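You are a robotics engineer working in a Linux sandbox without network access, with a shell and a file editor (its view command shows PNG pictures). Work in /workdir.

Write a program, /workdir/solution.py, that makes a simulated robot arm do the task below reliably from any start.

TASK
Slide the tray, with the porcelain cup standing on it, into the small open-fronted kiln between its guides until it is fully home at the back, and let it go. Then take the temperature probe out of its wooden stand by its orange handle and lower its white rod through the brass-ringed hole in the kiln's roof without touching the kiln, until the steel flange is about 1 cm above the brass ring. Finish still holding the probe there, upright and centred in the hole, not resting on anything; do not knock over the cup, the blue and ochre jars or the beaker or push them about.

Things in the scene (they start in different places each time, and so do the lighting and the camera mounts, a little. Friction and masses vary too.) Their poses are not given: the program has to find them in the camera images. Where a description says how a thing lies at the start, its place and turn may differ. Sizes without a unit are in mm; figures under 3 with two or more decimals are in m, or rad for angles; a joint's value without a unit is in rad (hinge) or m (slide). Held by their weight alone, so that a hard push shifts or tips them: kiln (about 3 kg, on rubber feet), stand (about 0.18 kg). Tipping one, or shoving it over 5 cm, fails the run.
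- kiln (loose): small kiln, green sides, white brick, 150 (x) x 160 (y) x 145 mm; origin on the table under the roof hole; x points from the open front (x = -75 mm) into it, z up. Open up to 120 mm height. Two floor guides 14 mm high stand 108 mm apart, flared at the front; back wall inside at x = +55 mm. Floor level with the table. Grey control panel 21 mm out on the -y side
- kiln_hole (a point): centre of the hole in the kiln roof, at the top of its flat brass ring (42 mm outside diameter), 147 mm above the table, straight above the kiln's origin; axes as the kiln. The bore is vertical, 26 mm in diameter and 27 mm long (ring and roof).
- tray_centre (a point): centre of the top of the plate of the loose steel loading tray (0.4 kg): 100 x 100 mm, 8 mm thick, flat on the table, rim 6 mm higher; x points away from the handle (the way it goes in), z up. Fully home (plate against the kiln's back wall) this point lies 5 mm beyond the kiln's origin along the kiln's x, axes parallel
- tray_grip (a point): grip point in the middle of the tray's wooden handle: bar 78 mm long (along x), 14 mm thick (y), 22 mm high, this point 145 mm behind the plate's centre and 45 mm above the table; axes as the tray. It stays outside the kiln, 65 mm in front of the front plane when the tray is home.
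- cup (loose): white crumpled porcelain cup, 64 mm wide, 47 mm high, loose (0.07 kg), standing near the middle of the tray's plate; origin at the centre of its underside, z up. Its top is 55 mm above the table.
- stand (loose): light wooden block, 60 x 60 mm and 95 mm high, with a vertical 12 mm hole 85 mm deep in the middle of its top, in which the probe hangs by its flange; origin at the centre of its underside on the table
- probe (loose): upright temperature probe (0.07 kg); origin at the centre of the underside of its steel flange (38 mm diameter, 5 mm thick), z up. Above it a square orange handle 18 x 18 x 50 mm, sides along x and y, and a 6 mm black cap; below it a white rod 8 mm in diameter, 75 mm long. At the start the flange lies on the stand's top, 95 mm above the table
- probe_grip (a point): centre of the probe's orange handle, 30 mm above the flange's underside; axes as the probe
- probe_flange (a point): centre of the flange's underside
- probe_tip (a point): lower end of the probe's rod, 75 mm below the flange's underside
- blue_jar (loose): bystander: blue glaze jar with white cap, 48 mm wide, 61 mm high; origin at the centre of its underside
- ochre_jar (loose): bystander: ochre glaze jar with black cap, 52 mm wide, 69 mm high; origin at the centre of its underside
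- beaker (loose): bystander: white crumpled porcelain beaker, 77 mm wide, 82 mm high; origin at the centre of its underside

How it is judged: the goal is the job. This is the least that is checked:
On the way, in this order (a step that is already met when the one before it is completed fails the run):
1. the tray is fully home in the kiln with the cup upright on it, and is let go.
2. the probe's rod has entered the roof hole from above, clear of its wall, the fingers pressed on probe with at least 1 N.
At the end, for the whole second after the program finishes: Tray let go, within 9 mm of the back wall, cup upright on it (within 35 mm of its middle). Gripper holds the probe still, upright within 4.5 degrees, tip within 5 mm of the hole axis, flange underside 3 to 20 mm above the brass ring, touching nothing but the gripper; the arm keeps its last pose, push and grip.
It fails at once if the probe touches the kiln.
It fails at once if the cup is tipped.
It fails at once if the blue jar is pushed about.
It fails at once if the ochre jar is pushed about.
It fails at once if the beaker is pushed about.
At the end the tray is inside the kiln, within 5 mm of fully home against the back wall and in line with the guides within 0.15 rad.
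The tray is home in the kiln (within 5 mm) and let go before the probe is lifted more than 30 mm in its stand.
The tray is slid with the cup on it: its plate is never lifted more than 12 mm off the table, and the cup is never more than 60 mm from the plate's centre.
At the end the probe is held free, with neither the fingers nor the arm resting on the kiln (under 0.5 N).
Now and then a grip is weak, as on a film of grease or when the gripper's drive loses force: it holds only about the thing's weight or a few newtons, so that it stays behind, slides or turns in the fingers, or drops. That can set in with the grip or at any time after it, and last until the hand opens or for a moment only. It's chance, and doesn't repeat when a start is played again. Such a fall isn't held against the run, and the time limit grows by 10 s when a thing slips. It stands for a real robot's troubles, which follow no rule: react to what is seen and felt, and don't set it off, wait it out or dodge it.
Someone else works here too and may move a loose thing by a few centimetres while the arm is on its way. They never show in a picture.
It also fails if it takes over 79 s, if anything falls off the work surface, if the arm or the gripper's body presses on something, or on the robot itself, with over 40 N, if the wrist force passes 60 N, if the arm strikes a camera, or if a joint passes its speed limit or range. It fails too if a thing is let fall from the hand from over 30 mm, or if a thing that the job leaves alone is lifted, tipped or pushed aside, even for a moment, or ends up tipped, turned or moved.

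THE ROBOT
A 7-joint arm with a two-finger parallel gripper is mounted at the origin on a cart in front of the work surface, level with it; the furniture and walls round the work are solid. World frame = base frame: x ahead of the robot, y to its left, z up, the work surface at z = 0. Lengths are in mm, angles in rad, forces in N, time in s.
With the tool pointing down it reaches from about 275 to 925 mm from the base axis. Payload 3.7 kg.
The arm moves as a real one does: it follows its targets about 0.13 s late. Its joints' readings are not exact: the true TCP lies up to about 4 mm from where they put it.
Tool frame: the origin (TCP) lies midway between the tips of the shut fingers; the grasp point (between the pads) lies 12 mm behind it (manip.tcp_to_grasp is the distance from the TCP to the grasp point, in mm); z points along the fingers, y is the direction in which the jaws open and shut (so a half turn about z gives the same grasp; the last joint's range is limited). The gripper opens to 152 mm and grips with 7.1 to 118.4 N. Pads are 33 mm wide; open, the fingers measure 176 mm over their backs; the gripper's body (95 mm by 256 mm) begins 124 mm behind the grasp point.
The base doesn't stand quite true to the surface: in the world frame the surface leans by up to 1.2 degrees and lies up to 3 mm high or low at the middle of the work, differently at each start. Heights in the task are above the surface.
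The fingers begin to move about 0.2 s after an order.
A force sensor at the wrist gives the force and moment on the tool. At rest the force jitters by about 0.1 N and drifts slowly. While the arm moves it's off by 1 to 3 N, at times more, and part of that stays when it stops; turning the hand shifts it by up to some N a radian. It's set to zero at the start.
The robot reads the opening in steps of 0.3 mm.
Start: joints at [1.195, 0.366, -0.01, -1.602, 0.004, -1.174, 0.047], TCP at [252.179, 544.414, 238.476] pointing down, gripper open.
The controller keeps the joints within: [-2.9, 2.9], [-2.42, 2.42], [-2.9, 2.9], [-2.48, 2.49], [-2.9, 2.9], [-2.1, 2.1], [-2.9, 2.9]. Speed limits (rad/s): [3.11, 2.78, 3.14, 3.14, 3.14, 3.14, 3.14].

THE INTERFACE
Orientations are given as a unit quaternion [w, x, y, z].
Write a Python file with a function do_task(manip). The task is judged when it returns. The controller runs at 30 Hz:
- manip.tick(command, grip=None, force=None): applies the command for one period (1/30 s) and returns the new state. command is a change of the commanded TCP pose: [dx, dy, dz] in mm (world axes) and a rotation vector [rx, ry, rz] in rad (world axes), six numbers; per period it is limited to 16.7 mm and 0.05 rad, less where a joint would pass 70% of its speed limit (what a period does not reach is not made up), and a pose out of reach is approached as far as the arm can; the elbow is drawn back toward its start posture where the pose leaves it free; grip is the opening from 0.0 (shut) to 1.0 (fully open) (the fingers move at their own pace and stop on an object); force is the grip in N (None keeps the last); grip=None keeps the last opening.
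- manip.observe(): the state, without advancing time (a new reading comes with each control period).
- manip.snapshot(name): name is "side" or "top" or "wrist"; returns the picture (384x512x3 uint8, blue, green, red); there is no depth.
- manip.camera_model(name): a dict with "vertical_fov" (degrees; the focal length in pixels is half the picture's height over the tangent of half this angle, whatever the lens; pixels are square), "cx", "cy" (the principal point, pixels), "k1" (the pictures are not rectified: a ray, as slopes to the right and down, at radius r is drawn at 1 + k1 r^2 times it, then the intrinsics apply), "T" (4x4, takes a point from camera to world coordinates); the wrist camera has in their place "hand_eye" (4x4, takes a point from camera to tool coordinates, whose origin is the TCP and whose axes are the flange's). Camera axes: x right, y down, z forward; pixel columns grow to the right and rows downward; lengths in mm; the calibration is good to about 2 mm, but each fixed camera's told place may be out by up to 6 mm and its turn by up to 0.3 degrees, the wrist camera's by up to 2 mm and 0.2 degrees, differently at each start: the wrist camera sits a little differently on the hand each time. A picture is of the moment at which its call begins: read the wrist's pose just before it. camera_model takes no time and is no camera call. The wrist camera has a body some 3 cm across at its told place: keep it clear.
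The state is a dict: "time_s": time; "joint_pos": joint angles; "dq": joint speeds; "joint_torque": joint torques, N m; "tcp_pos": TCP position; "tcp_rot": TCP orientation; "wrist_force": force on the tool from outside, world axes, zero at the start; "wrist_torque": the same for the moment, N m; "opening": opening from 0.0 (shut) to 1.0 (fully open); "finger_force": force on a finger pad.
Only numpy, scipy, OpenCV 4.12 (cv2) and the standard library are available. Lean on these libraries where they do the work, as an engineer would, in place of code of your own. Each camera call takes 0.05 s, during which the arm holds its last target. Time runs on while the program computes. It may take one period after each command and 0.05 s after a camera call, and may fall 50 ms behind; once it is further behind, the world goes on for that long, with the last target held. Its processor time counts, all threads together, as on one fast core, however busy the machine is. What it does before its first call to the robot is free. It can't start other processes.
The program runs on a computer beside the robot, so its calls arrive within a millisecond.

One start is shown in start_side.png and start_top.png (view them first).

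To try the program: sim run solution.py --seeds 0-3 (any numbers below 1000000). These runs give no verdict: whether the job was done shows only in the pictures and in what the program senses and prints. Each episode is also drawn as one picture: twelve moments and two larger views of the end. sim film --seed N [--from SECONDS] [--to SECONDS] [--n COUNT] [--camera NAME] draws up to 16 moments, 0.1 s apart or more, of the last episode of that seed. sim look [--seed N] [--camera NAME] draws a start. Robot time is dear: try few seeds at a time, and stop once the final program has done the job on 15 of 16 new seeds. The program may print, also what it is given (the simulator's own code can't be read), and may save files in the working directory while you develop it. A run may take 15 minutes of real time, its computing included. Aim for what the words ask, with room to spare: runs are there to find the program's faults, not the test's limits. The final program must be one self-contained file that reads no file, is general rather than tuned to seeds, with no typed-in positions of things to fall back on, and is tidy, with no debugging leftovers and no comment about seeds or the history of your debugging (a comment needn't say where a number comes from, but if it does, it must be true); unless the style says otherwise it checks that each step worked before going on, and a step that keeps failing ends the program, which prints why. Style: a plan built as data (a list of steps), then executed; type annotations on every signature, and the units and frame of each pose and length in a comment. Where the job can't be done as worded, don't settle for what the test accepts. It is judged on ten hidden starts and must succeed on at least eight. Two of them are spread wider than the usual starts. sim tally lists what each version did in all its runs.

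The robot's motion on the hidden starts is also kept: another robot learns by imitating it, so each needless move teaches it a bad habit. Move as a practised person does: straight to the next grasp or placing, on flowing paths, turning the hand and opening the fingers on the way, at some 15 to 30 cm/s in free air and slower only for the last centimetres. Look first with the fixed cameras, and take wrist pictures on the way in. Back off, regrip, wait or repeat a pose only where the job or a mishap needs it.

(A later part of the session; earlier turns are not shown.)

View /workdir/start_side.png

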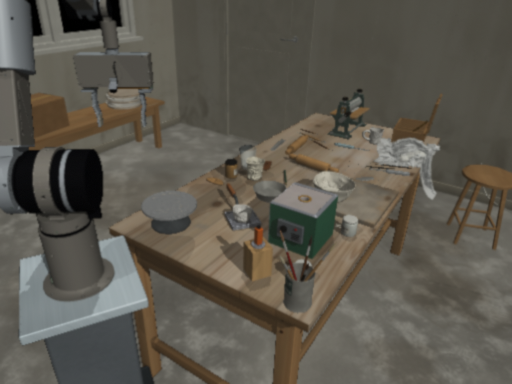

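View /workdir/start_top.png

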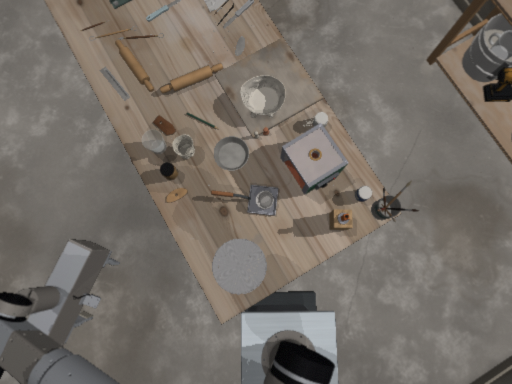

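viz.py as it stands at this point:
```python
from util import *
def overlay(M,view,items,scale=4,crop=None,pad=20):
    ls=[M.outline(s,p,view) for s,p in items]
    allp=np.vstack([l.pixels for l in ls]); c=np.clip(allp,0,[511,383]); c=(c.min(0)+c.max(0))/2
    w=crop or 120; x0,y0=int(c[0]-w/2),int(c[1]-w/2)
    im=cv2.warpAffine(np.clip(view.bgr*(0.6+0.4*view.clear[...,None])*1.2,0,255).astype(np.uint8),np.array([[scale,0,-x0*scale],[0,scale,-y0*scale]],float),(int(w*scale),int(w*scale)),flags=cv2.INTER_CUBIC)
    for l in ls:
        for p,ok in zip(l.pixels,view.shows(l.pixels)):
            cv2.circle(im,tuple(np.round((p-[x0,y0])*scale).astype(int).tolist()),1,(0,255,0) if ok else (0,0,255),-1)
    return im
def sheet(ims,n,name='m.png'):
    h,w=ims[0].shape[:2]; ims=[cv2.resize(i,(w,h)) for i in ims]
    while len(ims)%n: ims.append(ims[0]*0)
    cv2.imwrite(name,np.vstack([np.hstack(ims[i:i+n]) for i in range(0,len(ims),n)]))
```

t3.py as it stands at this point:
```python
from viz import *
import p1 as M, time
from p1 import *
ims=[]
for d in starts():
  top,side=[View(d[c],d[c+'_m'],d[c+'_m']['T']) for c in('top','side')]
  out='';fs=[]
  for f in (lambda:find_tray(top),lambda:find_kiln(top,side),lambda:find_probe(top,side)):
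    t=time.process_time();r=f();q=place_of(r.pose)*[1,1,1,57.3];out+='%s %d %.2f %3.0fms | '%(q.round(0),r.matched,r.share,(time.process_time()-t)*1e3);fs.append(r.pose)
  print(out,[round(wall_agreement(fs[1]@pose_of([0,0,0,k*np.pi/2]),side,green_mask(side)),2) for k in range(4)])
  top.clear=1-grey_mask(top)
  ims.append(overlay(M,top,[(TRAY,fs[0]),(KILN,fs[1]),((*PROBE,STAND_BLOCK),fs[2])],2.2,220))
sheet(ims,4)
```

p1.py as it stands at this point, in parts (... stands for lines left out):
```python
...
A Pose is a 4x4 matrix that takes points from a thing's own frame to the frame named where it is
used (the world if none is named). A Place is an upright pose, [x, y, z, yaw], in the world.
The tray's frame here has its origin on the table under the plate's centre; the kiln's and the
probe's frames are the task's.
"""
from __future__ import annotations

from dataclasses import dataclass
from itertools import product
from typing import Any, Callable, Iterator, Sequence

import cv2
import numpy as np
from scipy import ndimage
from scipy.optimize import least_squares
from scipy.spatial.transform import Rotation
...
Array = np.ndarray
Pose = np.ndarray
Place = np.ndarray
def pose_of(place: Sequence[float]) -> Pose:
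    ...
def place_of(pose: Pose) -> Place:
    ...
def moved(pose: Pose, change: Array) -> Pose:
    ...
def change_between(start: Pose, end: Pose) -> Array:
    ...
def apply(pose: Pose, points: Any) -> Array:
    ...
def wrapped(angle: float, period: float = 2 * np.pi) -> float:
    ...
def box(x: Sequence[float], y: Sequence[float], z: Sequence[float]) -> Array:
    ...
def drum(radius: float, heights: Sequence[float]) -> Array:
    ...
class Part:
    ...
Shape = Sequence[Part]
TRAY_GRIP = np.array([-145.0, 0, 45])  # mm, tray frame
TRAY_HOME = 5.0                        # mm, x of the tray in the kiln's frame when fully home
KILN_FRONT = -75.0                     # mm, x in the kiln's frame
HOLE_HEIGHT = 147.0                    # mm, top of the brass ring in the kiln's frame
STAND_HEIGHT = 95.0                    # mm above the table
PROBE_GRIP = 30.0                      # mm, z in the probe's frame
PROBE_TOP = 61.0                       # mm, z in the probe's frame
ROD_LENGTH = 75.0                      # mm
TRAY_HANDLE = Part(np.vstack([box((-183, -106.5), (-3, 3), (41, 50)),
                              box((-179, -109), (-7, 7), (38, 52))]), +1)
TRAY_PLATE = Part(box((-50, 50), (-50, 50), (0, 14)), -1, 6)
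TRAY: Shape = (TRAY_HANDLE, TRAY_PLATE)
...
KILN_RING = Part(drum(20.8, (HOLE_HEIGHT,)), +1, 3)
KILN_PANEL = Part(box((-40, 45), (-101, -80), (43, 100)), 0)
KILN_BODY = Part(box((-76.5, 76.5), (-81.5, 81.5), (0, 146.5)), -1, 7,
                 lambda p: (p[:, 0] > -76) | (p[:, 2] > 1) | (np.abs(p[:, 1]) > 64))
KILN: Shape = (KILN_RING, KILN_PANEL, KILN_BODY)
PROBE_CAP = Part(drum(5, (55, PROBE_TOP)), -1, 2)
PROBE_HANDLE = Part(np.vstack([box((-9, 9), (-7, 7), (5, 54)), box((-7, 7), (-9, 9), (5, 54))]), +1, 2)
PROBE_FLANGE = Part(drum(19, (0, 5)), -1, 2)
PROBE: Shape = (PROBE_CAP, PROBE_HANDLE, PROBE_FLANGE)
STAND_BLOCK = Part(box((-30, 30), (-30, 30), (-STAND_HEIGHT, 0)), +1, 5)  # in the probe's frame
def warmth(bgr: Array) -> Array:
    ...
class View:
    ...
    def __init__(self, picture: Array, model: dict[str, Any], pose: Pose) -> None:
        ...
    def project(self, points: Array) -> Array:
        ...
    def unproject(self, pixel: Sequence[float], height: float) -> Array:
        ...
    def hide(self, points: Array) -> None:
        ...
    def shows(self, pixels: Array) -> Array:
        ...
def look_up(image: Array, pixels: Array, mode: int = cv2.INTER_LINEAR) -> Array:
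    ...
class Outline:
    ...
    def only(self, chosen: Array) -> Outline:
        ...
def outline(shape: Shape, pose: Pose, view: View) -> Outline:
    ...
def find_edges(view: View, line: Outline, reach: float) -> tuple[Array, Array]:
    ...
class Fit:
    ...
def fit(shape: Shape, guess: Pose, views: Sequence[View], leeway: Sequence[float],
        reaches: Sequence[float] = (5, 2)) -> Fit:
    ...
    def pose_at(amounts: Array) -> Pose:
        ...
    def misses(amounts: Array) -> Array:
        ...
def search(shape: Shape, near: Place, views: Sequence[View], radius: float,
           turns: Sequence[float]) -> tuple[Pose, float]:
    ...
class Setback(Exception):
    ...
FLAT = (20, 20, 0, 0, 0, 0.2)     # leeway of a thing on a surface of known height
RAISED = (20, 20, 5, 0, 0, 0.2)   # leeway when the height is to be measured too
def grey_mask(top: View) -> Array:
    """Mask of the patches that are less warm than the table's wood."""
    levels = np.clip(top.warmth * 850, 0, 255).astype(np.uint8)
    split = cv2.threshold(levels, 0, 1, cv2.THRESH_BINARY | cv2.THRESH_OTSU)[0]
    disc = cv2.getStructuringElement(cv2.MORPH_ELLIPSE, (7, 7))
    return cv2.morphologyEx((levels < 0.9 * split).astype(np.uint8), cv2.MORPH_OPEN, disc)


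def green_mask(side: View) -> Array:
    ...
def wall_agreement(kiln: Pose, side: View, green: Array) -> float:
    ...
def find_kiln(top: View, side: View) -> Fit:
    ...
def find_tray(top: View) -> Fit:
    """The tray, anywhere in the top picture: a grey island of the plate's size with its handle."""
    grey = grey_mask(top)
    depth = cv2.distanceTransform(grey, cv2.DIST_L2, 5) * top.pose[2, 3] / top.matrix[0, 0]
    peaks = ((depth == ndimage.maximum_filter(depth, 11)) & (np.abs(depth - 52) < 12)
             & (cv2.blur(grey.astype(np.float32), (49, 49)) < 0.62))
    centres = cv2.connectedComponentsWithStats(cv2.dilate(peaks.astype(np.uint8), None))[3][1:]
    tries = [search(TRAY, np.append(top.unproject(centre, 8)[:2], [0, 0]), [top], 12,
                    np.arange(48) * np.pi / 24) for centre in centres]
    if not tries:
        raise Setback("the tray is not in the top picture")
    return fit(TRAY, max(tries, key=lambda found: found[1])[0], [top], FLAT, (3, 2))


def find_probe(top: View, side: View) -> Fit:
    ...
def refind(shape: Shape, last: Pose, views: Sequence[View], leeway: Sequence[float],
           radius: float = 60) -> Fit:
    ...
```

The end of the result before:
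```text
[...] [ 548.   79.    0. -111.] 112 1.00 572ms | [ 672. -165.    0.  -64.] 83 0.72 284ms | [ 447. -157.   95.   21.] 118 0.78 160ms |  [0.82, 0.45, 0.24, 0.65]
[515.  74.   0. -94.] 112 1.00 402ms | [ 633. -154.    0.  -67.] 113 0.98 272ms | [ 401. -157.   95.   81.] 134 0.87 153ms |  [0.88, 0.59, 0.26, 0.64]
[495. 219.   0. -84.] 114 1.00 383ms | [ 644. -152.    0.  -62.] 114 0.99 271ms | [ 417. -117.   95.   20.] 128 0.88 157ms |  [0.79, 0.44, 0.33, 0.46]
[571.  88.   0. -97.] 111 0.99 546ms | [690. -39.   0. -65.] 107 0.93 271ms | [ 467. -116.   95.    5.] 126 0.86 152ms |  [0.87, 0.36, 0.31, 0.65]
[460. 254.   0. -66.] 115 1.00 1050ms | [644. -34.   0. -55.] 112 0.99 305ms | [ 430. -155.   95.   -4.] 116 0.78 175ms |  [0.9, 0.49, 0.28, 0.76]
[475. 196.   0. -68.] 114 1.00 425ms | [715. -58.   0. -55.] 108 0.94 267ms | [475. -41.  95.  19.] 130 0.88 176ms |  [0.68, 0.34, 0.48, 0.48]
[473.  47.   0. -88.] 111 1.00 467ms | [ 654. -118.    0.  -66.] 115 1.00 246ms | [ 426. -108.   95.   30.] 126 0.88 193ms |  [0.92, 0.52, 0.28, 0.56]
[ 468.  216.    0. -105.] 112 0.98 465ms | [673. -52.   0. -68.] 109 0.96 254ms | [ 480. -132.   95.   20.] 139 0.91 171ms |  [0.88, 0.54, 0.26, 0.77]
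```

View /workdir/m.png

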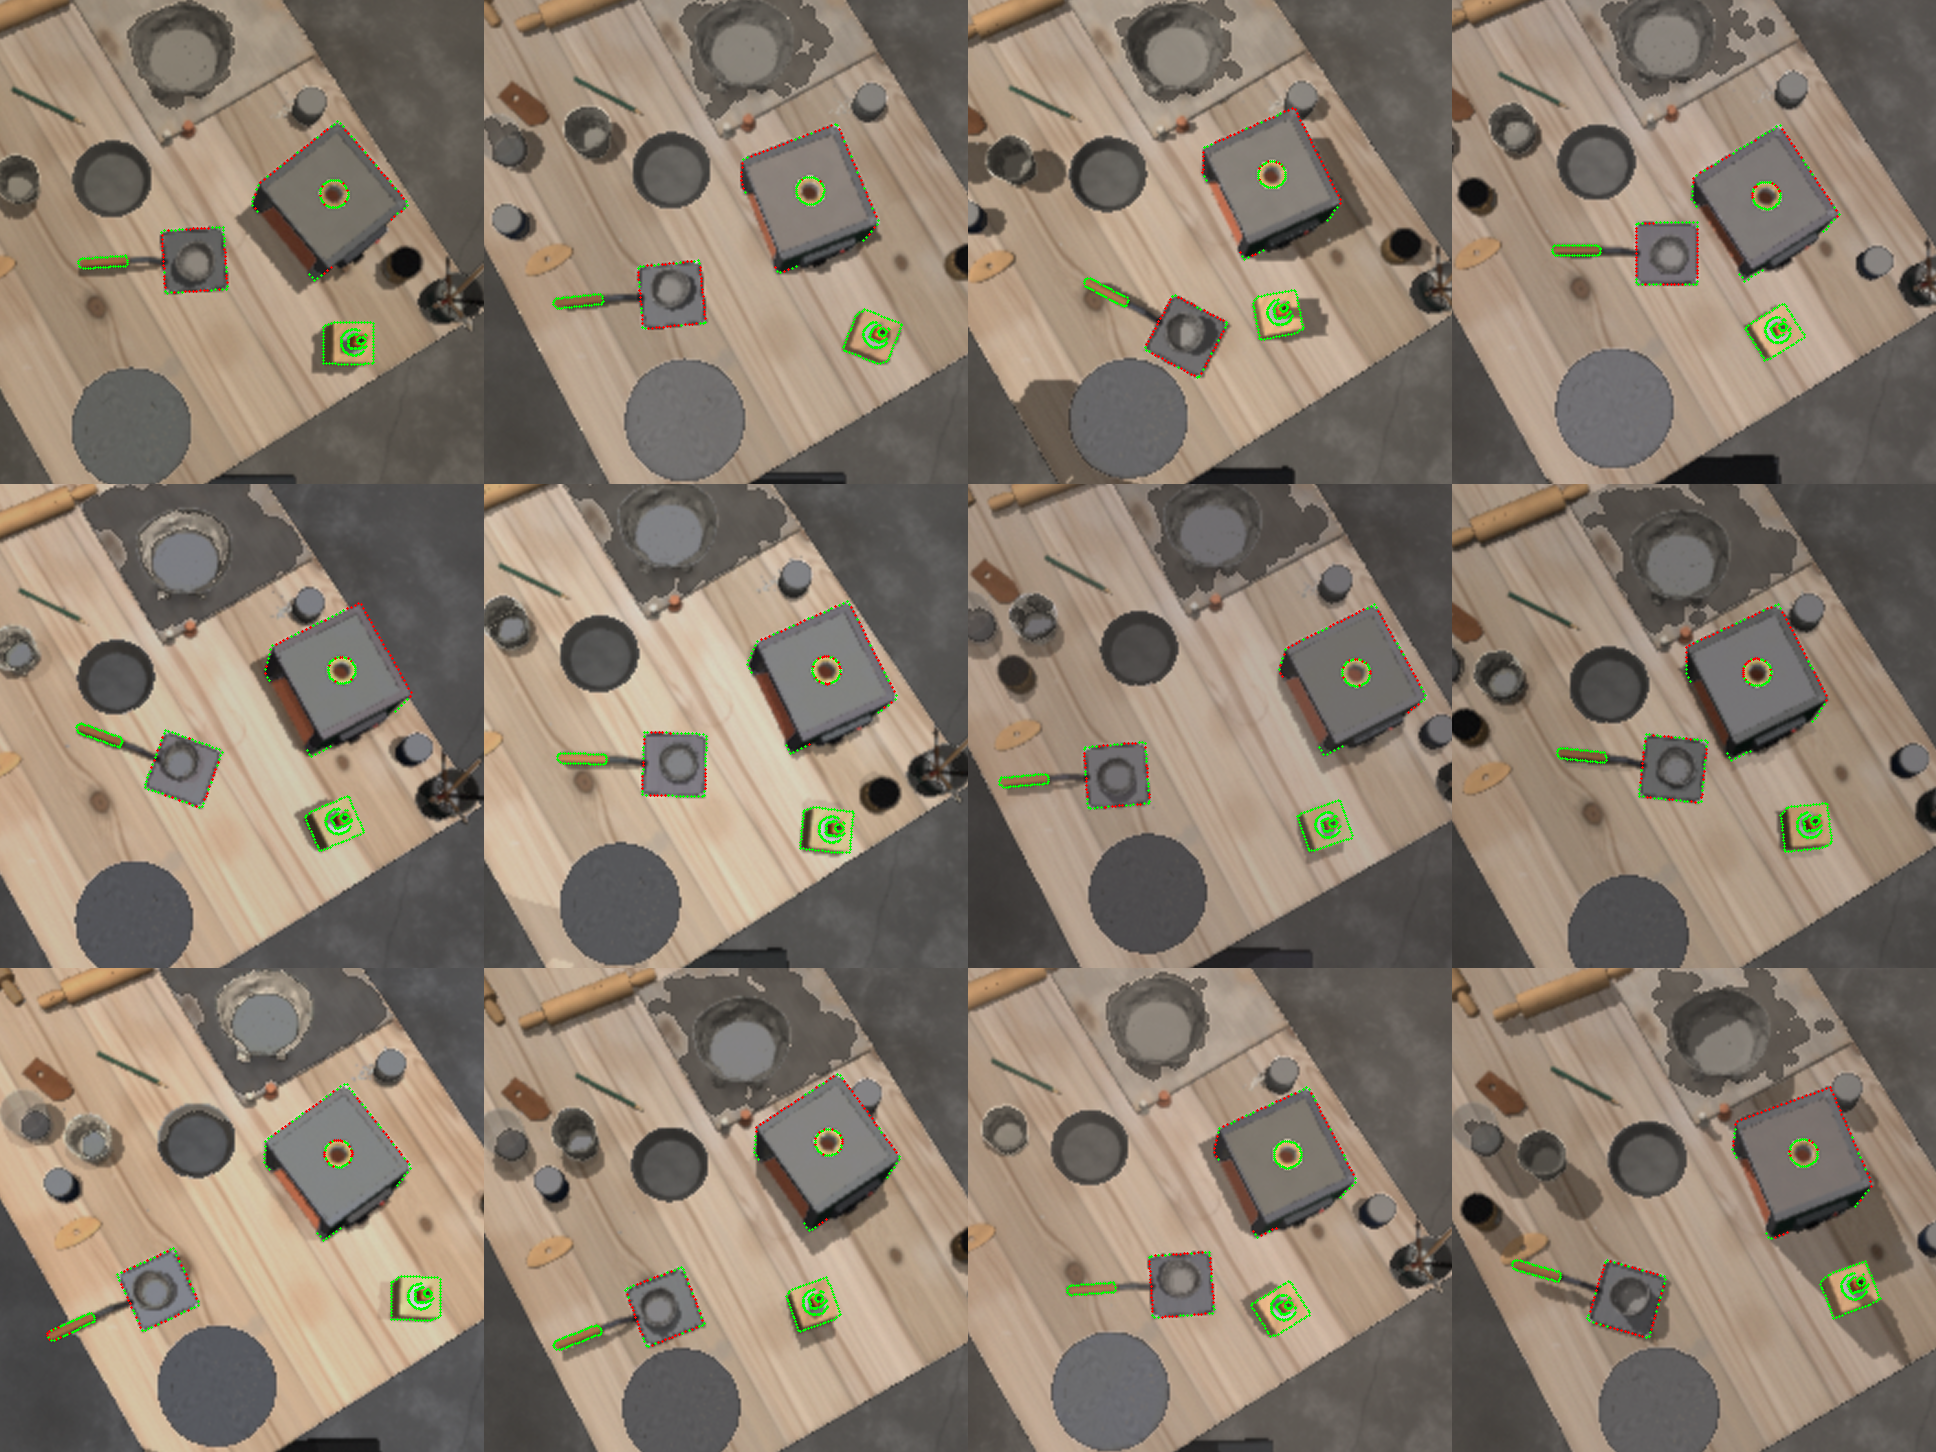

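```bash
cd /workdir; python3 - <<'E'
s=open('p1.py').read()
s=s.replace("levels < 0.9 * split","levels < split")
s=s.replace('''    tries = [search(TRAY, np.append(top.unproject(centre, 8)[:2], [0, 0]), [top], 12,
                    np.arange(48) * np.pi / 24) for centre in centres]
''','''    yaws, tries = np.arange(72) * np.pi / 36, []
    bars = np.vstack([apply(pose_of([0, 0, 0, yaw]), box((-170, -145, -120), (0,), (50,)))
                      for yaw in yaws])
    for centre in centres:
        near = np.append(top.unproject(centre, 8)[:2], [0, 0])
        warm = look_up(top.warmth, top.project(bars + near[:3])).reshape(-1, 3).mean(1)
        ridges = warm - np.maximum(np.roll(warm, 2), np.roll(warm, -2))
        tries.append(search(TRAY, near, [top], 12, yaws[np.argsort(ridges)[-6:]]))
''')
open('p1.py','w').write(s)
E
cat > p2.py <<'E'


# ---------------------------------------------------------------- motion

PERIOD = 1 / 30       # s
LAG = 0.135           # s by which the arm follows its targets
FULL_OPENING = 152.0  # mm
LEVER = 200.0         # mm of route that one rad of turning counts for
ACCELERATION = 700.0  # mm/s^2
CRUISE = 270.0        # mm/s in free air
DOWN: Pose = np.diag([1.0, -1, -1, 1])  # the tool pointing down, in an upright frame


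class Route:
    """A line of places with the speed (mm/s) allowed at each."""

    def __init__(self, places: Array, speeds: Array) -> None:
        metric = places * [1, 1, 1, LEVER]
        steps = np.diff(metric, axis=0)
        lengths = np.maximum(np.linalg.norm(steps[:, :3], axis=1), np.abs(steps[:, 3]))
        marks = np.append(0, np.cumsum(lengths + 1e-6))
        self.length = float(marks[-1])  # mm
        self.marks = np.linspace(0, self.length, int(self.length / 2) + 3)
        self.places = np.stack([np.interp(self.marks, marks, axis) for axis in places.T], 1)
        heading = np.gradient(self.places[:, :3], self.marks, axis=0)
        bend = np.linalg.norm(np.gradient(heading, self.marks, axis=0), axis=1)
        limits = np.minimum(np.interp(self.marks, marks, speeds) ** 2,
                            1.5 * ACCELERATION / (bend + 1e-9))
        limits[-1] = 0
        braking = 2 * ACCELERATION * self.marks
        self.squares = np.minimum.accumulate((limits + braking)[::-1])[::-1] - braking

    @classmethod
    def through(cls, places: Sequence[Array], speeds: Sequence[float],
                radii: Sequence[float]) -> Route:
        """Straight legs, each at its speed (mm/s), each corner rounded over its radius (mm)."""
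        points, limits = [places[0]], [speeds[0]]
        t = np.linspace(0, 1, 60)[:, None]
        for i, radius in enumerate(radii, 1):
            legs = [places[i - 1] - places[i], places[i + 1] - places[i]]
            shares = [1 if i == 1 else 0.5, 1 if i == len(radii) else 0.5]
            before, after = (leg * min(share, radius / (np.linalg.norm(leg[:3]) + 1e-9))
                             for leg, share in zip(legs, shares))
            points += list(places[i] + before * (1 - t) ** 2 + after * t ** 2)
            limits += list(np.linspace(speeds[i - 1], speeds[i], len(t)))
        return cls(np.array(points + [places[-1]]), np.array(limits + [speeds[-1]]))

    def place(self, mark: float) -> Place:
        """The place so far (mm) along the route."""
        return np.array([np.interp(mark, self.marks, axis) for axis in self.places.T])

    def speed(self, mark: float) -> float:
        """The speed (mm/s) allowed so far (mm) along the route."""
        return float(np.sqrt(max(np.interp(mark, self.marks, self.squares), 0)))


class Arm:
    """The robot, steered by absolute TCP poses in the world."""

    def __init__(self, manip: Any) -> None:
        self.manip = manip
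        self.state = manip.observe()
        self.aim = self.pose                # where the TCP is wanted
        self.sent = self.pose               # the pose that the commands so far add up to
        self.miss = np.zeros(6)             # mm, rad: the aim of one lag ago less the reading
        self.trim = np.zeros(6)             # mm, rad: added to the aim to make up for friction
        self.trail = deque([(self.time, self.aim)], maxlen=12)
        self.order: tuple[float | None, float | None] = (None, None)

    @property
    def time(self) -> float:
        return float(self.state["time_s"])

    @property
    def pose(self) -> Pose:
        """The TCP's pose in the world, as the joints give it."""
        pose = np.eye(4)
        pose[:3, :3] = Rotation.from_quat(self.state["tcp_rot"], scalar_first=True).as_matrix()
        pose[:3, 3] = self.state["tcp_pos"]
        return pose

    @property
    def gap(self) -> float:
        """The fingers' opening (mm)."""
        return float(self.state["opening"]) * FULL_OPENING

    @property
    def force(self) -> Array:
        """The force on the tool (N, world axes)."""
        return np.array(self.state["wrist_force"])

    def set_fingers(self, gap: float, force: float | None = None) -> None:
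        """Order an opening (mm) and a grip (N) with the next period."""
        self.order = (gap / FULL_OPENING, force)

    def step(self, aim: Pose, trimming: bool = True) -> None:
        """Run one period towards a TCP pose in the world."""
        command = change_between(self.sent, moved(aim, self.trim))
        command /= max(1, np.linalg.norm(command[:3]) / 16, np.linalg.norm(command[3:]) / 0.048)
        self.state = self.manip.tick(command, *self.order)
        pace = np.linalg.norm(aim[:3, 3] - self.aim[:3, 3]) / PERIOD
        self.aim, self.sent = aim, moved(self.sent, command)
        self.trail.append((self.time, aim))
        times = [time for time, _ in self.trail]
        late = float(np.interp(self.time - LAG, times, range(len(times))))
        first, second = self.trail[int(late)][1], self.trail[int(np.ceil(late))][1]
        self.miss = change_between(self.pose, moved(first, change_between(first, second) * (late % 1)))
        if trimming:
            bound = np.repeat([6, 0.02], 3)
            gain = 3 * PERIOD / (1 + (pace / 120) ** 2)
            self.trim = np.clip(self.trim + gain * self.miss, -bound, bound)

    def wait(self, done: Callable[[], bool], patience: float, trimming: bool = True) -> bool:
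        """Hold the aim until something is done or the patience (s) runs out; whether it is done."""
        end = self.time + patience
        while not done() and self.time < end:
            self.step(self.aim, trimming)
        return done()

    def follow(self, route: Route, aim_for: Callable[[Place], Pose],
               gate: tuple[float, float] = (0, np.inf), trimming: bool = True) -> Iterator[float]:
        """Run along a route, yielding after each period how much (mm) is left.

        aim_for gives the TCP's world pose for a place of the route; when its answer changes under
        way, the change is blended in. gate is (mm left, mm sideways): the last stretch is only
        entered once the hand is that well in line.
        """
        mark, speed, deadline = 0.0, 0.0, self.time + 4 + route.length / 50
        last, lag, rate = self.aim, np.zeros(6), np.zeros(6)
        while True:
            lag += change_between(aim_for(route.place(mark)), last)
            allowed = route.speed(mark + speed * PERIOD / 2)
            if np.linalg.norm(lag[:2] - self.miss[:2]) + 40 * abs(lag[5]) > gate[1]:
                room = max(route.length - gate[0] - mark - speed * PERIOD, 0)
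                allowed = min(allowed, np.sqrt(2 * ACCELERATION * room))
            else:
                allowed = max(allowed, 10)
            speed = float(np.clip(allowed, speed - 2 * ACCELERATION * PERIOD,
                                  speed + ACCELERATION * PERIOD))
            mark = min(mark + speed * PERIOD, route.length)
            rate -= (64 * lag + 16 * rate) * PERIOD  # critically damped at 8 rad/s
            lag += rate * PERIOD
            last = aim_for(route.place(mark))
            self.step(moved(last, lag), trimming)
            yield route.length - mark
            if mark == route.length and np.linalg.norm(lag * np.repeat([1, 100], 3)) < 0.7:
                return
            if self.time > deadline:
                raise Setback("the arm does not get along its route")

    def wrist_view(self) -> tuple[View, Pose]:
        """A wrist picture, less the fingers and the hand, and the TCP's world pose when taken."""
        self.state = self.manip.observe()
        hand, model = self.pose, self.manip.camera_model("wrist")
        view = View(self.manip.snapshot("wrist"), model, hand @ np.array(model["hand_eye"]))
        view.hide(apply(hand, box((-50, 22), (-140, 140), (-135, -100))))
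        for side in (-1, 1):
            inner = self.gap / 2 + 3
            view.hide(apply(hand, np.vstack([
                box((-18, 18), (side * inner, side * (inner + 12)), (2,)),
                box((-22, 22), (side * inner, side * (inner + 30)), (-60, -100))])))
        return view, hand

    def fixed_view(self, name: str, shift: Array) -> View:
        """A fixed camera's picture, its told place put right by a shift (mm, world axes)."""
        model = self.manip.camera_model(name)
        return View(self.manip.snapshot(name), model, moved(np.array(model["T"]), np.append(shift, [0, 0, 0])))


# ---------------------------------------------------------------- the tray's way over the table

MOUTH = -137.0  # mm, x of the tray in the kiln's frame when it stands just before the opening
# Discs [x, y, radius] (mm, tray frame) that cover the plate's edge, the handle and the fingers.
TRAY_DISCS = np.array([[x, y, 10] for x, y in product((-42, 0, 42), repeat=2) if x or y]
                      + [[-80, 0, 8], [-112, 0, 8], [-145, 0, 30], [-177, 0, 8]], float)


def clearance_map(clutter: Array, top: View, kiln: Pose, stand: Pose) -> Callable[[Array], Array]:
    """Gives the distance (mm) from points [x, y] (mm, kiln frame) to the nearest obstacle."""
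    cell, corner = 4.0, np.array([-640.0, -440.0])
    cells = np.mgrid[:200, :220].reshape(2, -1).T * cell + corner
    points = np.column_stack([cells, np.full(len(cells), 30)])
    taken = look_up(clutter, top.project(apply(kiln, points)).reshape(200, 220, 2), cv2.INTER_NEAREST)
    for body in (KILN_BODY.corners, KILN_PANEL.corners,
                 apply(np.linalg.inv(kiln) @ stand, STAND_BLOCK.corners)):
        hull = cv2.convexHull(np.round((body[:, 1::-1] - corner[::-1]) / cell).astype(np.int32))
        cv2.fillConvexPoly(taken, hull, 1)
    free = cell * (cv2.distanceTransform(1 - taken, cv2.DIST_L2, 5)
                   - cv2.distanceTransform(taken, cv2.DIST_L2, 5))
    return lambda where: ndimage.map_coordinates(
        free, np.moveaxis((where - corner) / cell, -1, 0), order=1, mode="nearest")


def swing(start: Place, clearance: Callable[[Array], Array]) -> Array:
    """The shortest clear curve of places (kiln frame) from a start to square before the mouth."""
    end = np.array([MOUTH, 0])
    offsets = (-120, -70, -30, 0, 30, 70, 120)
    choices = np.array(list(product(offsets, offsets, (20, 50, 90), (0, 0.3), (0.6, 0.95))))
    choices = choices[choices[:, 4] - choices[:, 3] > 0.5]

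    def curves(chosen: Array, count: int) -> Array:
        t = np.linspace(0, 1, count)[None, :, None]
        lead = ((2 * start[:2] + end) / 3 + chosen[:, :2])[:, None]
        run_in = (end - chosen[:, 2:3] * [1, 0])[:, None]
        xy = ((1 - t) ** 3 * start[:2] + 3 * t * (1 - t) ** 2 * lead
              + 3 * t ** 2 * (1 - t) * run_in + t ** 3 * end)
        begin, finish = chosen[:, 3, None, None], chosen[:, 4, None, None]
        turned = np.clip((t - begin) / (finish - begin), 0, 1)
        return np.concatenate([xy, 0 * turned, start[3] * (1 + np.cos(np.pi * turned)) / 2], -1)

    tries = curves(choices, 14)
    spots = (tries[..., 0] + 1j * tries[..., 1])[..., None] + (
        np.exp(1j * tries[..., 3:]) * (TRAY_DISCS[:, 0] + 1j * TRAY_DISCS[:, 1]))
    room = clearance(np.stack([spots.real, spots.imag], -1)) - TRAY_DISCS[:, 2]
    travel = np.abs(np.diff(spots, axis=1)).mean(2).sum(1)
    crowding = (np.maximum(18 - room.min(2), 0) ** 2).mean(1)
    return curves(choices[[np.argmin(travel + 3 * crowding)]], 120)[0]


# ---------------------------------------------------------------- the steps

OPEN = 50.0          # mm between the fingers on the way to a handle
TRAY_FORCE = 60.0    # N of grip
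PROBE_FORCE = 40.0   # N of grip
FLANGE_GAP = 10.5    # mm between the flange and the ring at the end


class Job:
    """The arm and what is known of the scene; all poses are in the world."""
    tray: Pose
    kiln: Pose
    probe: Pose
    stand: Pose     # the probe's frame when it hangs in the stand, turned as the stand is
    held: Pose      # the thing in the fingers, in the tool frame
    first_top: View
    clutter: Array  # mask of first_top's pixels that show things to keep clear of
    unloaded: Array  # N, world axes: the wrist force just before the last grasp

    def __init__(self, manip: Any) -> None:
        self.arm = Arm(manip)
        self.top_shift = np.zeros(3)  # mm: makes the top camera agree with the wrist camera
        self.last_look = 0.0          # s

    def look_due(self, interval: float) -> bool:
        """Whether an interval (s) has passed since the last time this was so."""
        due = self.arm.time - self.last_look >= interval
        if due:
            self.last_look = self.arm.time
        return due


def good(found: Fit, least: int = 30) -> bool:
    """Whether a fit rests on enough of the outline to be trusted."""
    return found.matched >= least and found.share >= 0.6


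def track(shape: Shape, last: Pose, view: View, leeway: Sequence[float]) -> Fit:
    """A thing at its last world pose or, failing that, a few centimetres from it."""
    found = fit(shape, last, [view], leeway)
    if found.share >= 0.8:
        return found
    return max(found, refind(shape, last, [view], leeway), key=lambda each: each.matched)


def look_at_scene(job: Job) -> None:
    """Find the tray, the kiln, the probe and the clutter with the fixed cameras."""
    top, side = (job.arm.fixed_view(name, np.zeros(3)) for name in ("top", "side"))
    found = {"tray": find_tray(top), "kiln": find_kiln(top, side), "probe": find_probe(top, side)}
    for name, sighting in found.items():
        if sighting.share < 0.5:
            raise Setback(f"the {name} is not recognised in the fixed cameras' pictures")
    job.tray, job.kiln, job.probe = (sighting.pose for sighting in found.values())
    job.stand, job.first_top = job.probe, top
    top.hide(apply(job.tray, box((-60, 60), (-60, 60), (0, 14))))
    top.hide(apply(job.tray, box((-110, 0), (-12, 12), (0, 55))))
    top.hide(apply(job.kiln, box((-85, 85), (-105, 90), (0, 147))))
    top.hide(apply(job.stand, STAND_BLOCK.corners))
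    job.clutter = grey_mask(top) & top.clear


def close_on(job: Job, name: str, width: float, force: float,
             meanwhile: Callable[[], None] = lambda: None) -> None:
    """Shut the fingers on a handle of a width (mm) with a force (N)."""
    arm = job.arm
    arm.set_fingers(0, force)
    arm.wait(lambda: False, 0.15)
    job.unloaded = arm.force
    meanwhile()
    arm.wait(lambda: arm.state["finger_force"] > 0.6 * force or arm.gap < width - 4, 0.8)
    if abs(arm.gap - width) > 3:
        raise Setback(f"the fingers stopped {arm.gap:.0f} mm apart, not on the {name}'s handle")


def open_fingers(job: Job) -> None:
    """Open the fingers and wait until they are off what they held."""
    arm = job.arm
    arm.set_fingers(OPEN)
    if not arm.wait(lambda: arm.gap > 26, 1.2, trimming=False):
        raise Setback("the fingers do not open")


def take_tray(job: Job) -> None:
    """Come down on the tray's handle, with the wrist camera on the plate's side, and grip it."""
    arm = job.arm
    grip = TRAY_GRIP - [0, 0, arm.manip.tcp_to_grasp]  # mm, the TCP in the tray's frame

    def goal() -> Place:
        return np.append(apply(job.tray, grip), place_of(job.tray)[3])

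    def see_tray() -> bool:
        found = track(TRAY, job.tray, arm.wrist_view()[0], RAISED)
        if good(found):
            job.tray = found.pose
        return good(found)

    open_fingers(job)
    near = np.linalg.norm((place_of(arm.aim) - goal())[:3]) < 120
    seen = near and see_tray()
    start = place_of(arm.aim) - goal()
    start[3] = turn_within_reach(arm, -start[3]) * -1
    above = np.array([0, 0, 40 if near else 130, 0])
    if not near:
        route = Route.through([start, above, np.zeros(4)], [CRUISE, 130], [85])
    elif abs(apply(np.linalg.inv(job.tray), arm.aim[:3, 3])[1]) < 10:
        route = Route.through([start, np.zeros(4)], [120], [])
    else:
        route = Route.through([start, start * [1, 1, 0, 1] + above, above, np.zeros(4)],
                              [150, 150, 120], [15, 15])
    for left in arm.follow(route, lambda place: pose_of(goal() + place) @ DOWN, (36, 8)):
        if 25 < left < 190 and job.look_due(0.35):
            seen = see_tray()
    if not seen and not see_tray():
        raise Setback("the wrist camera does not see the tray")
    close_on(job, "tray", 14, TRAY_FORCE, lambda: match_top_camera(job))


def turn_within_reach(arm: Arm, turn: float) -> float:
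    """A turn (rad) of the hand about the vertical, or its like that suits the last joint's range."""
    joint = arm.state["joint_pos"][6]
    return float(joint - wrapped(joint - turn - 0.8) - 0.8)


def match_top_camera(job: Job) -> None:
    """Put the top camera right by the tray, as the wrist camera sees it, and see the kiln anew."""
    top = job.arm.fixed_view("top", job.top_shift)
    if not job.top_shift.any():
        plate = refind((TRAY_PLATE,), job.tray, [top], FLAT, 20)
        if plate.share < 0.7:
            plate = refind(TRAY, job.tray, [job.first_top], FLAT, 16)
        if good(plate):
            job.top_shift = job.tray[:3, 3] - plate.pose[:3, 3]
            change = np.append(job.top_shift, [0, 0, 0])
            top.pose, job.first_top.pose = moved(top.pose, change), moved(job.first_top.pose, change)
            change[2] = job.tray[2, 3]
            job.kiln, job.stand, job.probe = (moved(p, change) for p in (job.kiln, job.stand, job.probe))
    see_kiln(job, top, FLAT)


def see_kiln(job: Job, view: View, leeway: Sequence[float]) -> bool:
    """Update the kiln's pose from a view; whether it was seen."""
    found = track(KILN, job.kiln, view, leeway)
    if good(found):
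        job.kiln = found.pose
    return good(found)


def see_held_tray(job: Job, near_home: bool) -> Pose:
    """Update the tray's world pose, and the kiln's if near; gives the tray in the level tool frame."""
    view, hand = job.arm.wrist_view()
    if near_home:
        found = fit(KILN, job.kiln, [view], (5, 5, 0, 0, 0, 0.03), (12, 4, 2))
        job.kiln = found.pose if good(found) else job.kiln
    view.hide(apply(job.kiln, box((-78, 78), (-83, 83), (118, 148))))
    level = pose_of(place_of(hand)) @ DOWN
    found = track(TRAY, level @ job.held, view, (20, 5, 0, 0, 0, 0.05))
    if not good(found, 15):
        raise Setback("the tray is no longer seen in the fingers")
    job.tray = found.pose
    return np.linalg.inv(level) @ found.pose


def slide_tray(job: Job) -> None:
    """Steer the tray round the clutter into the guides and push it until the back wall stops it."""
    arm = job.arm
    job.held = np.linalg.inv(pose_of(place_of(arm.pose)) @ DOWN) @ job.tray
    job.held = see_held_tray(job, False)
    start = place_of(np.linalg.inv(job.kiln) @ arm.aim @ job.held) * [1, 1, 0, 1]
    if start[0] > MOUTH - 5 and abs(start[1]) < 10 and abs(start[3]) < 0.12:
        places = start[None]
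    else:
        places = swing(start, clearance_map(job.clutter, job.first_top, job.kiln, job.stand))
    lined_up = places[-1, 0]
    straight = np.outer(np.linspace(lined_up, TRAY_HOME + 12, 80)[1:], [1, 0, 0, 0])
    speeds = np.append(np.full(len(places), 150), np.where(straight[:, 0] < TRAY_HOME - 8, 100, 22))
    route = Route(np.vstack([places, straight]), speeds)
    height = (arm.aim @ job.held)[2, 3]
    give = np.zeros(4)  # mm, kiln axes: how far the tray has yielded to the table and the guides

    def aim_for(place: Place) -> Pose:
        tray = job.kiln @ pose_of(place + give)
        tray[2, 3] = height + give[2]
        return tray @ np.linalg.inv(job.held)

    drag: deque[float] = deque(maxlen=12)
    kiln_checked = route.length < 230
    for left in arm.follow(route, aim_for):
        depth = apply(np.linalg.inv(job.kiln), (arm.pose @ job.held)[:3, 3])[0]
        force = (arm.force - job.unloaded) @ job.kiln[:3, :3]
        slack = np.array([np.inf, 3 if left < 145 else np.inf, 1])
        push = force - np.clip(force, -slack, slack)
        give[:3] = np.clip(give[:3] + 2.5 * PERIOD * push, -8, 8)
        drag.append(-force[0])
        if left < 25 and -force[0] > np.median(drag) + 4 or np.linalg.norm(force[:2]) > 13:
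            break
        if not kiln_checked and left < 215:
            kiln_checked = True
            see_kiln(job, arm.fixed_view("top", job.top_shift), FLAT)
        elif left > 20 and job.look_due(0.4):
            slip = change_between(job.held, see_held_tray(job, depth > -45))
            if np.linalg.norm(slip[:2]) > 7 or abs(slip[5]) > 0.06:
                raise Setback("the tray slips in the fingers")
    arm.aim = moved(arm.aim, np.append(job.kiln[:3, 0] * ((arm.pose - arm.aim)[:3, 3] @ job.kiln[:3, 0]), [0, 0, 0]))
    arm.step(arm.aim, False)
    see_held_tray(job, depth > -45)
    short = TRAY_HOME - apply(np.linalg.inv(job.kiln), job.tray[:3, 3])[0]
    print("short", short, depth, left)
    if short > 3:
        raise Setback(f"the tray stopped {short:.0f} mm short of home")


def take_probe(job: Job) -> None:
    """Rise from the tray, pass over to the stand and grip the probe's handle."""
    arm = job.arm
    here = place_of(arm.aim)
    grip = PROBE_GRIP - 2 - arm.manip.tcp_to_grasp  # mm, z of the TCP in the probe's frame

    def nearest_turn(pose: Pose, yaw: float) -> Pose:
        place = place_of(pose)
        return pose_of([*place[:3], yaw + wrapped(place[3] - yaw, np.pi / 2)])

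    def goal() -> Place:
        return place_of(job.probe) + [0, 0, grip, 0]

    def see_probe() -> bool:
        view = arm.wrist_view()[0]
        found = track((*PROBE, STAND_BLOCK), job.probe, view, RAISED)
        alone = fit(PROBE, found.pose, [view], (3, 3, 0, 0, 0, 0.3))
        if good(found):
            job.probe = job.stand = found.pose
        return good(found)

    open_fingers(job)
    job.probe = nearest_turn(job.probe, here[3])
    start = here - goal()
    start[3] = wrapped(start[3])
    if np.linalg.norm(start[:2]) < 12:
        route = Route.through([start, np.zeros(4)], [120], [])
    else:
        above = np.array([0, 0, 100, 0])
        route = Route.through([start, start * [1, 1, 0, 1] + above, above, np.zeros(4)],
                              [CRUISE, CRUISE, 120], [85, 52])
    seen = kiln_seen = False
    for left in arm.follow(route, lambda place: pose_of(goal() + place) @ DOWN, (55, 7)):
        if not kiln_seen and left > 170 and arm.pose[2, 3] > job.kiln[2, 3] + 150:
            kiln_seen = True
            see_kiln(job, arm.wrist_view()[0], RAISED)
        elif 20 < left < 150 and job.look_due(0.3):
            seen = see_probe()
    if not seen and not see_probe():
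        raise Setback("the wrist camera does not see the probe")
    arm.wait(lambda: np.linalg.norm(arm.miss[:2]) < 1.2, 0.3)
    close_on(job, "probe", 18, PROBE_FORCE)


def see_held_probe(job: Job, view: View, hand: Pose, sliding: float = 4) -> Pose:
    """The probe's pose in the tool frame; sliding: how far (mm) it may have slid along its rod."""
    found = fit(PROBE, hand @ job.held, [view], (4, 1, sliding, 0, 0.08, 0))
    if not good(found):
        raise Setback("the probe is no longer seen in the fingers")
    job.probe = found.pose
    return np.linalg.inv(hand) @ found.pose


def insert_probe(job: Job) -> None:
    """Draw the probe out of its stand, carry it over the roof and lower it through the ring."""
    arm = job.arm
    job.held = pose_of([*apply(np.linalg.inv(arm.pose), job.probe[:3, 3]), 0]) @ DOWN
    job.held = see_held_probe(job, *arm.wrist_view(), sliding=0)
    hole = np.array([0, 0, HOLE_HEIGHT + FLANGE_GAP])
    start = place_of(arm.aim @ job.held)

    def goal() -> Place:
        return np.append(apply(job.kiln, hole), start[3])

    first_goal = goal()
    level = first_goal[2] + ROD_LENGTH + 30
    route = Route.through([start, np.array([*start[:2], level, start[3]]),
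                           np.array([*first_goal[:2], level, start[3]]), first_goal],
                          [170, CRUISE, 80], [65, 30])
    for left in arm.follow(route, lambda place: pose_of(place + goal() - first_goal) @ np.linalg.inv(job.held),
                           (ROD_LENGTH + 2, 2.5)):
        if route.length - left > 25 and job.look_due(0.35):
            view, hand = arm.wrist_view()
            see_held_probe(job, view, hand)
            if left < route.length - 130:
                view.hide(apply(job.probe, drum(22, (0, PROBE_TOP))))
                view.hide(apply(job.probe, drum(6, (0, -ROD_LENGTH))))
                see_kiln(job, view, RAISED)
    arm.wait(lambda: False, 0.2)
    arm.wait(lambda: np.linalg.norm(arm.miss[:3]) < 1, 0.6)


def check_probe(job: Job) -> None:
    view, hand = job.arm.wrist_view()
    see_held_probe(job, view, hand)
    view.hide(apply(job.probe, drum(22, (0, PROBE_TOP))))
    see_kiln(job, view, RAISED)
    probe = np.linalg.inv(job.kiln) @ job.probe
    print("final tip", apply(probe, [0, 0, -ROD_LENGTH]), "gap", probe[2, 3] - HOLE_HEIGHT, "tilt", np.degrees(np.arccos(probe[2, 2])))


@dataclass(frozen=True)
class Step:
    """One step of the plan."""
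    name: str
    action: Callable[[Job], None]
    redo_from: str  # the step to go back to after a setback
    tries: int = 4


PLAN = [
    Step("look at the scene", look_at_scene, "look at the scene", 2),
    Step("take the tray", take_tray, "take the tray"),
    Step("slide the tray home", slide_tray, "take the tray"),
    Step("let the tray go", open_fingers, "let the tray go", 2),
    Step("take the probe", take_probe, "take the probe"),
    Step("insert the probe", insert_probe, "take the probe", 1),
    Step("check the probe", check_probe, "take the probe", 1),
]


def do_task(manip: Any) -> None:
    """Work through the plan, going back after a setback, until it is done or a step keeps failing."""
    job, names = Job(manip), [step.name for step in PLAN]
    setbacks, index = dict.fromkeys(names, 0), 0
    while index < len(PLAN):
        step = PLAN[index]
        try:
            step.action(job)
            print(f"{job.arm.time:5.1f} s  {step.name}: done")
            index += 1
        except Setback as setback:
            setbacks[step.name] += 1
            print(f"{job.arm.time:5.1f} s  {step.name}: {setback}")
            if setbacks[step.name] >= step.tries:
                print(f"Giving up: '{step.name}' failed {step.tries} times.")
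                return
            index = names.index(step.redo_from)
E
sed -i 's/^from dataclasses import dataclass/from collections import deque\nfrom dataclasses import dataclass/' p1.py
cat > harness.py <<'E'


# ---- development recorder
import pickle as _pk
_REC={'ticks':[],'pics':[],'fits':[],'say':[]}
_do,_fit,_print,_View=do_task,fit,print,View.__init__
_job=[]
_JI=Job.__init__
def _ji(self,m): _JI(self,m); _job.append(self)
Job.__init__=_ji
def print(*a):
    _REC['say'].append(' '.join(map(str,a))); _print(*a)
def _vi(self,picture,model,pose):
    _View(self,picture,model,pose); self.idx=len(_REC['pics'])-1
View.__init__=_vi
def fit(shape,guess,views,*a,**k):
    f=_fit(shape,guess,views,*a,**k)
    _REC['fits'].append(dict(shape=[n for p in shape for n,g in globals().items() if g is p],guess=guess,pose=f.pose,matched=f.matched,share=f.share,idx=views[0].idx,cam=views[0].pose,clear=np.packbits(views[0].clear)))
    return f
class _M:
    def __init__(s,m): s.m=m; s.tcp_to_grasp=m.tcp_to_grasp; s.observe=m.observe; s.camera_model=m.camera_model
    def tick(s,c,g=None,f=None):
        if 'FAULT' in globals(): c,g,f=FAULT(s,c,g,f)
        st=s.m.tick(c,g,f); a=_job[0].arm
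        _REC['ticks'].append(dict(st,aim=a.aim,trim=a.trim,miss=a.miss,cmd=c,grip=g)); return st
    def snapshot(s,n):
        st=s.m.observe(); p=s.m.snapshot(n); _REC['pics'].append(dict(name=n,img=p,st=st,model=s.m.camera_model(n))); return p
def do_task(manip):
    np.set_printoptions(precision=1,suppress=True)
    key=int(abs(manip.camera_model('top')['T'][0][3])*1000); _print('key',key)
    m=_M(manip)
    try: _do(m)
    finally:
        m.snapshot('side'); _pk.dump(_REC,open('/workdir/data/run_%d.pkl'%key,'wb'))
E
cat > run.sh <<'E'
#!/bin/bash
cd /workdir; [ -f p2.py ] && cat p1.py p2.py > solution.py; cat solution.py harness.py $2 > dev.py; sim run dev.py --seeds $1
E
chmod +x run.sh
cat > an.py <<'E'
import sys
from viz import *
import solution as M
def load(k): return pickle.load(open('data/run_%s.pkl'%k,'rb'))
def hand(st):
    T=np.eye(4);T[:3,:3]=R.from_quat(st['tcp_rot'],scalar_first=True).as_matrix();T[:3,3]=st['tcp_pos'];return T
def view(r,f):
    p=r['pics'][f['idx']];v=M.View(p['img'],p['model'],f['cam']);v.clear=np.unpackbits(f['clear']).reshape(384,512);return v
def fits(r,t0=0,t1=99):
    for i,f in enumerate(r['fits']):
        p=r['pics'][f['idx']];t=p['st']['time_s']
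        if not t0<=t<=t1: continue
        h=np.linalg.inv(hand(p['st']))@f['pose']
        print(i,'%.2f'%t,p['name'][:3],'+'.join(n.split('_')[1][:3] for n in f['shape']),f['shape'][0][:4],M.place_of(f['pose'])*[1,1,1,57.3],f['matched'],'%.2f'%f['share'],'hand',h[:3,3].round(1),'yaw %.1f pitch %.1f'%(np.degrees(np.arcsin(h[1,0])),np.degrees(np.arcsin(h[0,2]))))
def ticks(r,t0=0,t1=99,n=2):
    T=r['ticks']
    for i in range(1,len(T),n):
        s=T[i]
        if t0<=s['time_s']<=t1: print('%.2f'%s['time_s'],s['tcp_pos'].round(1),'v%4.0f'%(np.linalg.norm(s['tcp_pos']-T[i-1]['tcp_pos'])/(s['time_s']-T[i-1]['time_s'])),'miss',s['miss'][:3].round(1),'trim',s['trim'][:3].round(1),'F',s['wrist_force'].round(1),'gap %.1f ff %.1f'%(s['opening']*152,s['finger_force']))
def plot(r,name='m2.png'):
    T=r['ticks'];t=np.array([s['time_s'] for s in T]);P=np.array([s['tcp_pos'] for s in T])
    v=np.r_[0,np.linalg.norm(np.diff(P,axis=0),axis=1)/np.diff(t)]
    rows=[('speed',v[:,None],0,350),('miss',np.array([s['miss'][:3] for s in T]),-8,8),('F',np.array([s['wrist_force'] for s in T]),-16,16),('z,gap,ff',np.array([[s['tcp_pos'][2],s['opening']*152,s['finger_force']] for s in T]),0,320)]
    im=np.full((250*len(rows),1900,3),255,np.uint8);k=1880/t[-1]
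    for j,(n,a,lo,hi) in enumerate(rows):
        cv2.putText(im,'%s %g..%g'%(n,lo,hi),(5,j*250+15),0,.5,(0,0,0))
        for q in range(5): cv2.line(im,(0,j*250+5+q*60),(1900,j*250+5+q*60),(200,200,200))
        for c,col in zip(a.T,[(0,0,255),(0,160,0),(255,0,0)]): cv2.polylines(im,[np.c_[t*k,j*250+245-np.clip((c-lo)/(hi-lo),0,1)*240].astype(np.int32)],False,col)
    for s in range(int(t[-1])+1): cv2.line(im,(int(s*k),0),(int(s*k),1000),(220,220,220));cv2.putText(im,str(s),(int(s*k),998),0,.5,(0,0,0))
    for p in r['pics']: cv2.circle(im,(int(p['st']['time_s']*k),245),3,(0,0,0),-1)
    cv2.imwrite(name,im)
def pics(r,ids,crop=300,n=4,name='m.png'):
    sheet([overlay(M,view(r,r['fits'][i]),[([getattr(M,x) for x in r['fits'][i]['shape']],r['fits'][i]['pose'])],480/crop,crop) for i in ids],n,name)
E
OMP_NUM_THREADS=1 python3 t3.py | cut -c1-130; ./run.sh 0
```

```text
[566.  66.   0. -87.] 108 0.96 113ms | [ 641. -139.    0.  -52.] 114 0.99 308ms | [ 424. -169.   95.   -2.] 137 0.90 172ms |  [0.6
[506. 187.   0. -84.] 114 1.00 107ms | [646. -27.   0. -69.] 113 1.00 262ms | [ 435. -127.   95.   68.] 134 0.91 160ms |  [0.89, 0
[ 438.   70.    0. -120.] 112 1.00  87ms | [667. -69.   0. -67.] 109 0.96 249ms | [463. -76.  95.   9.] 124 0.87 152ms |  [0.88, 0
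[552.  71.   0. -90.] 112 1.00  88ms | [615. -79.   0. -59.] 112 0.97 244ms | [417. -96.  95.  31.] 128 0.88 147ms |  [0.9, 0.41, 
[ 548.   79.    0. -111.] 112 1.00  73ms | [ 672. -165.    0.  -64.] 83 0.72 267ms | [ 447. -157.   95.   21.] 118 0.78 169ms |  [
[515.  74.   0. -94.] 112 1.00  77ms | [ 633. -154.    0.  -67.] 113 0.98 273ms | [ 401. -157.   95.   81.] 134 0.87 146ms |  [0.8
[495. 219.   0. -84.] 114 1.00  78ms | [ 644. -152.    0.  -62.] 114 0.99 271ms | [ 417. -117.   95.   20.] 128 0.88 151ms |  [0.7
[571.  88.   0. -97.] 111 0.99  99ms | [690. -39.   0. -65.] 107 0.93 273ms | [ 467. -116.   95.    5.] 126 0.86 165ms |  [0.87, 0
[460. 254.   0. -66.] 115 1.00 131ms | [644. -34.   0. -55.] 112 0.99 275ms | [ 430. -155.   95.   -4.] 116 0.78 161ms |  [0.9, 0.
[475. 196.   0. -68.] 114 1.00  68ms | [715. -58.   0. -55.] 108 0.94 236ms | [475. -41.  95.  19.] 130 0.88 179ms |  [0.68, 0.34,
[473.  47.   0. -88.] 111 1.00  84ms | [ 654. -118.    0.  -66.] 115 1.00 263ms | [ 426. -108.   95.   30.] 126 0.88 212ms |  [0.9
[ 468.  216.    0. -105.] 112 0.98  97ms | [673. -52.   0. -68.] 109 0.96 304ms | [ 480. -132.   95.   20.] 139 0.91 170ms |  [0.8
seed 0: ran (16.47 s, 0.12 s of it while the program computed)
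  peaks (forces smoothed over 0.04 s; joint_speed as a share of its limit): {'wrist_N': 20.69, 'joint_speed': 0.3}
  printed:
    key 344218
      0.0 s  look at the scene: done
      3.8 s  take the tray: done
    short -0.5168326355594672 4.595950301774451 8.851235873234373
      7.0 s  slide the tray home: done
      7.4 s  let the tray go: done
     10.9 s  take the probe: done
     15.1 s  insert the probe: done
    final tip [ 0.6 -0.6 82.2] gap 10.151504296415368 tilt 0.18852815039206738
     15.1 s  check the probe: done
seed 0 drawn, picture: /workdir/pics/film_14_0.png
1 run
```

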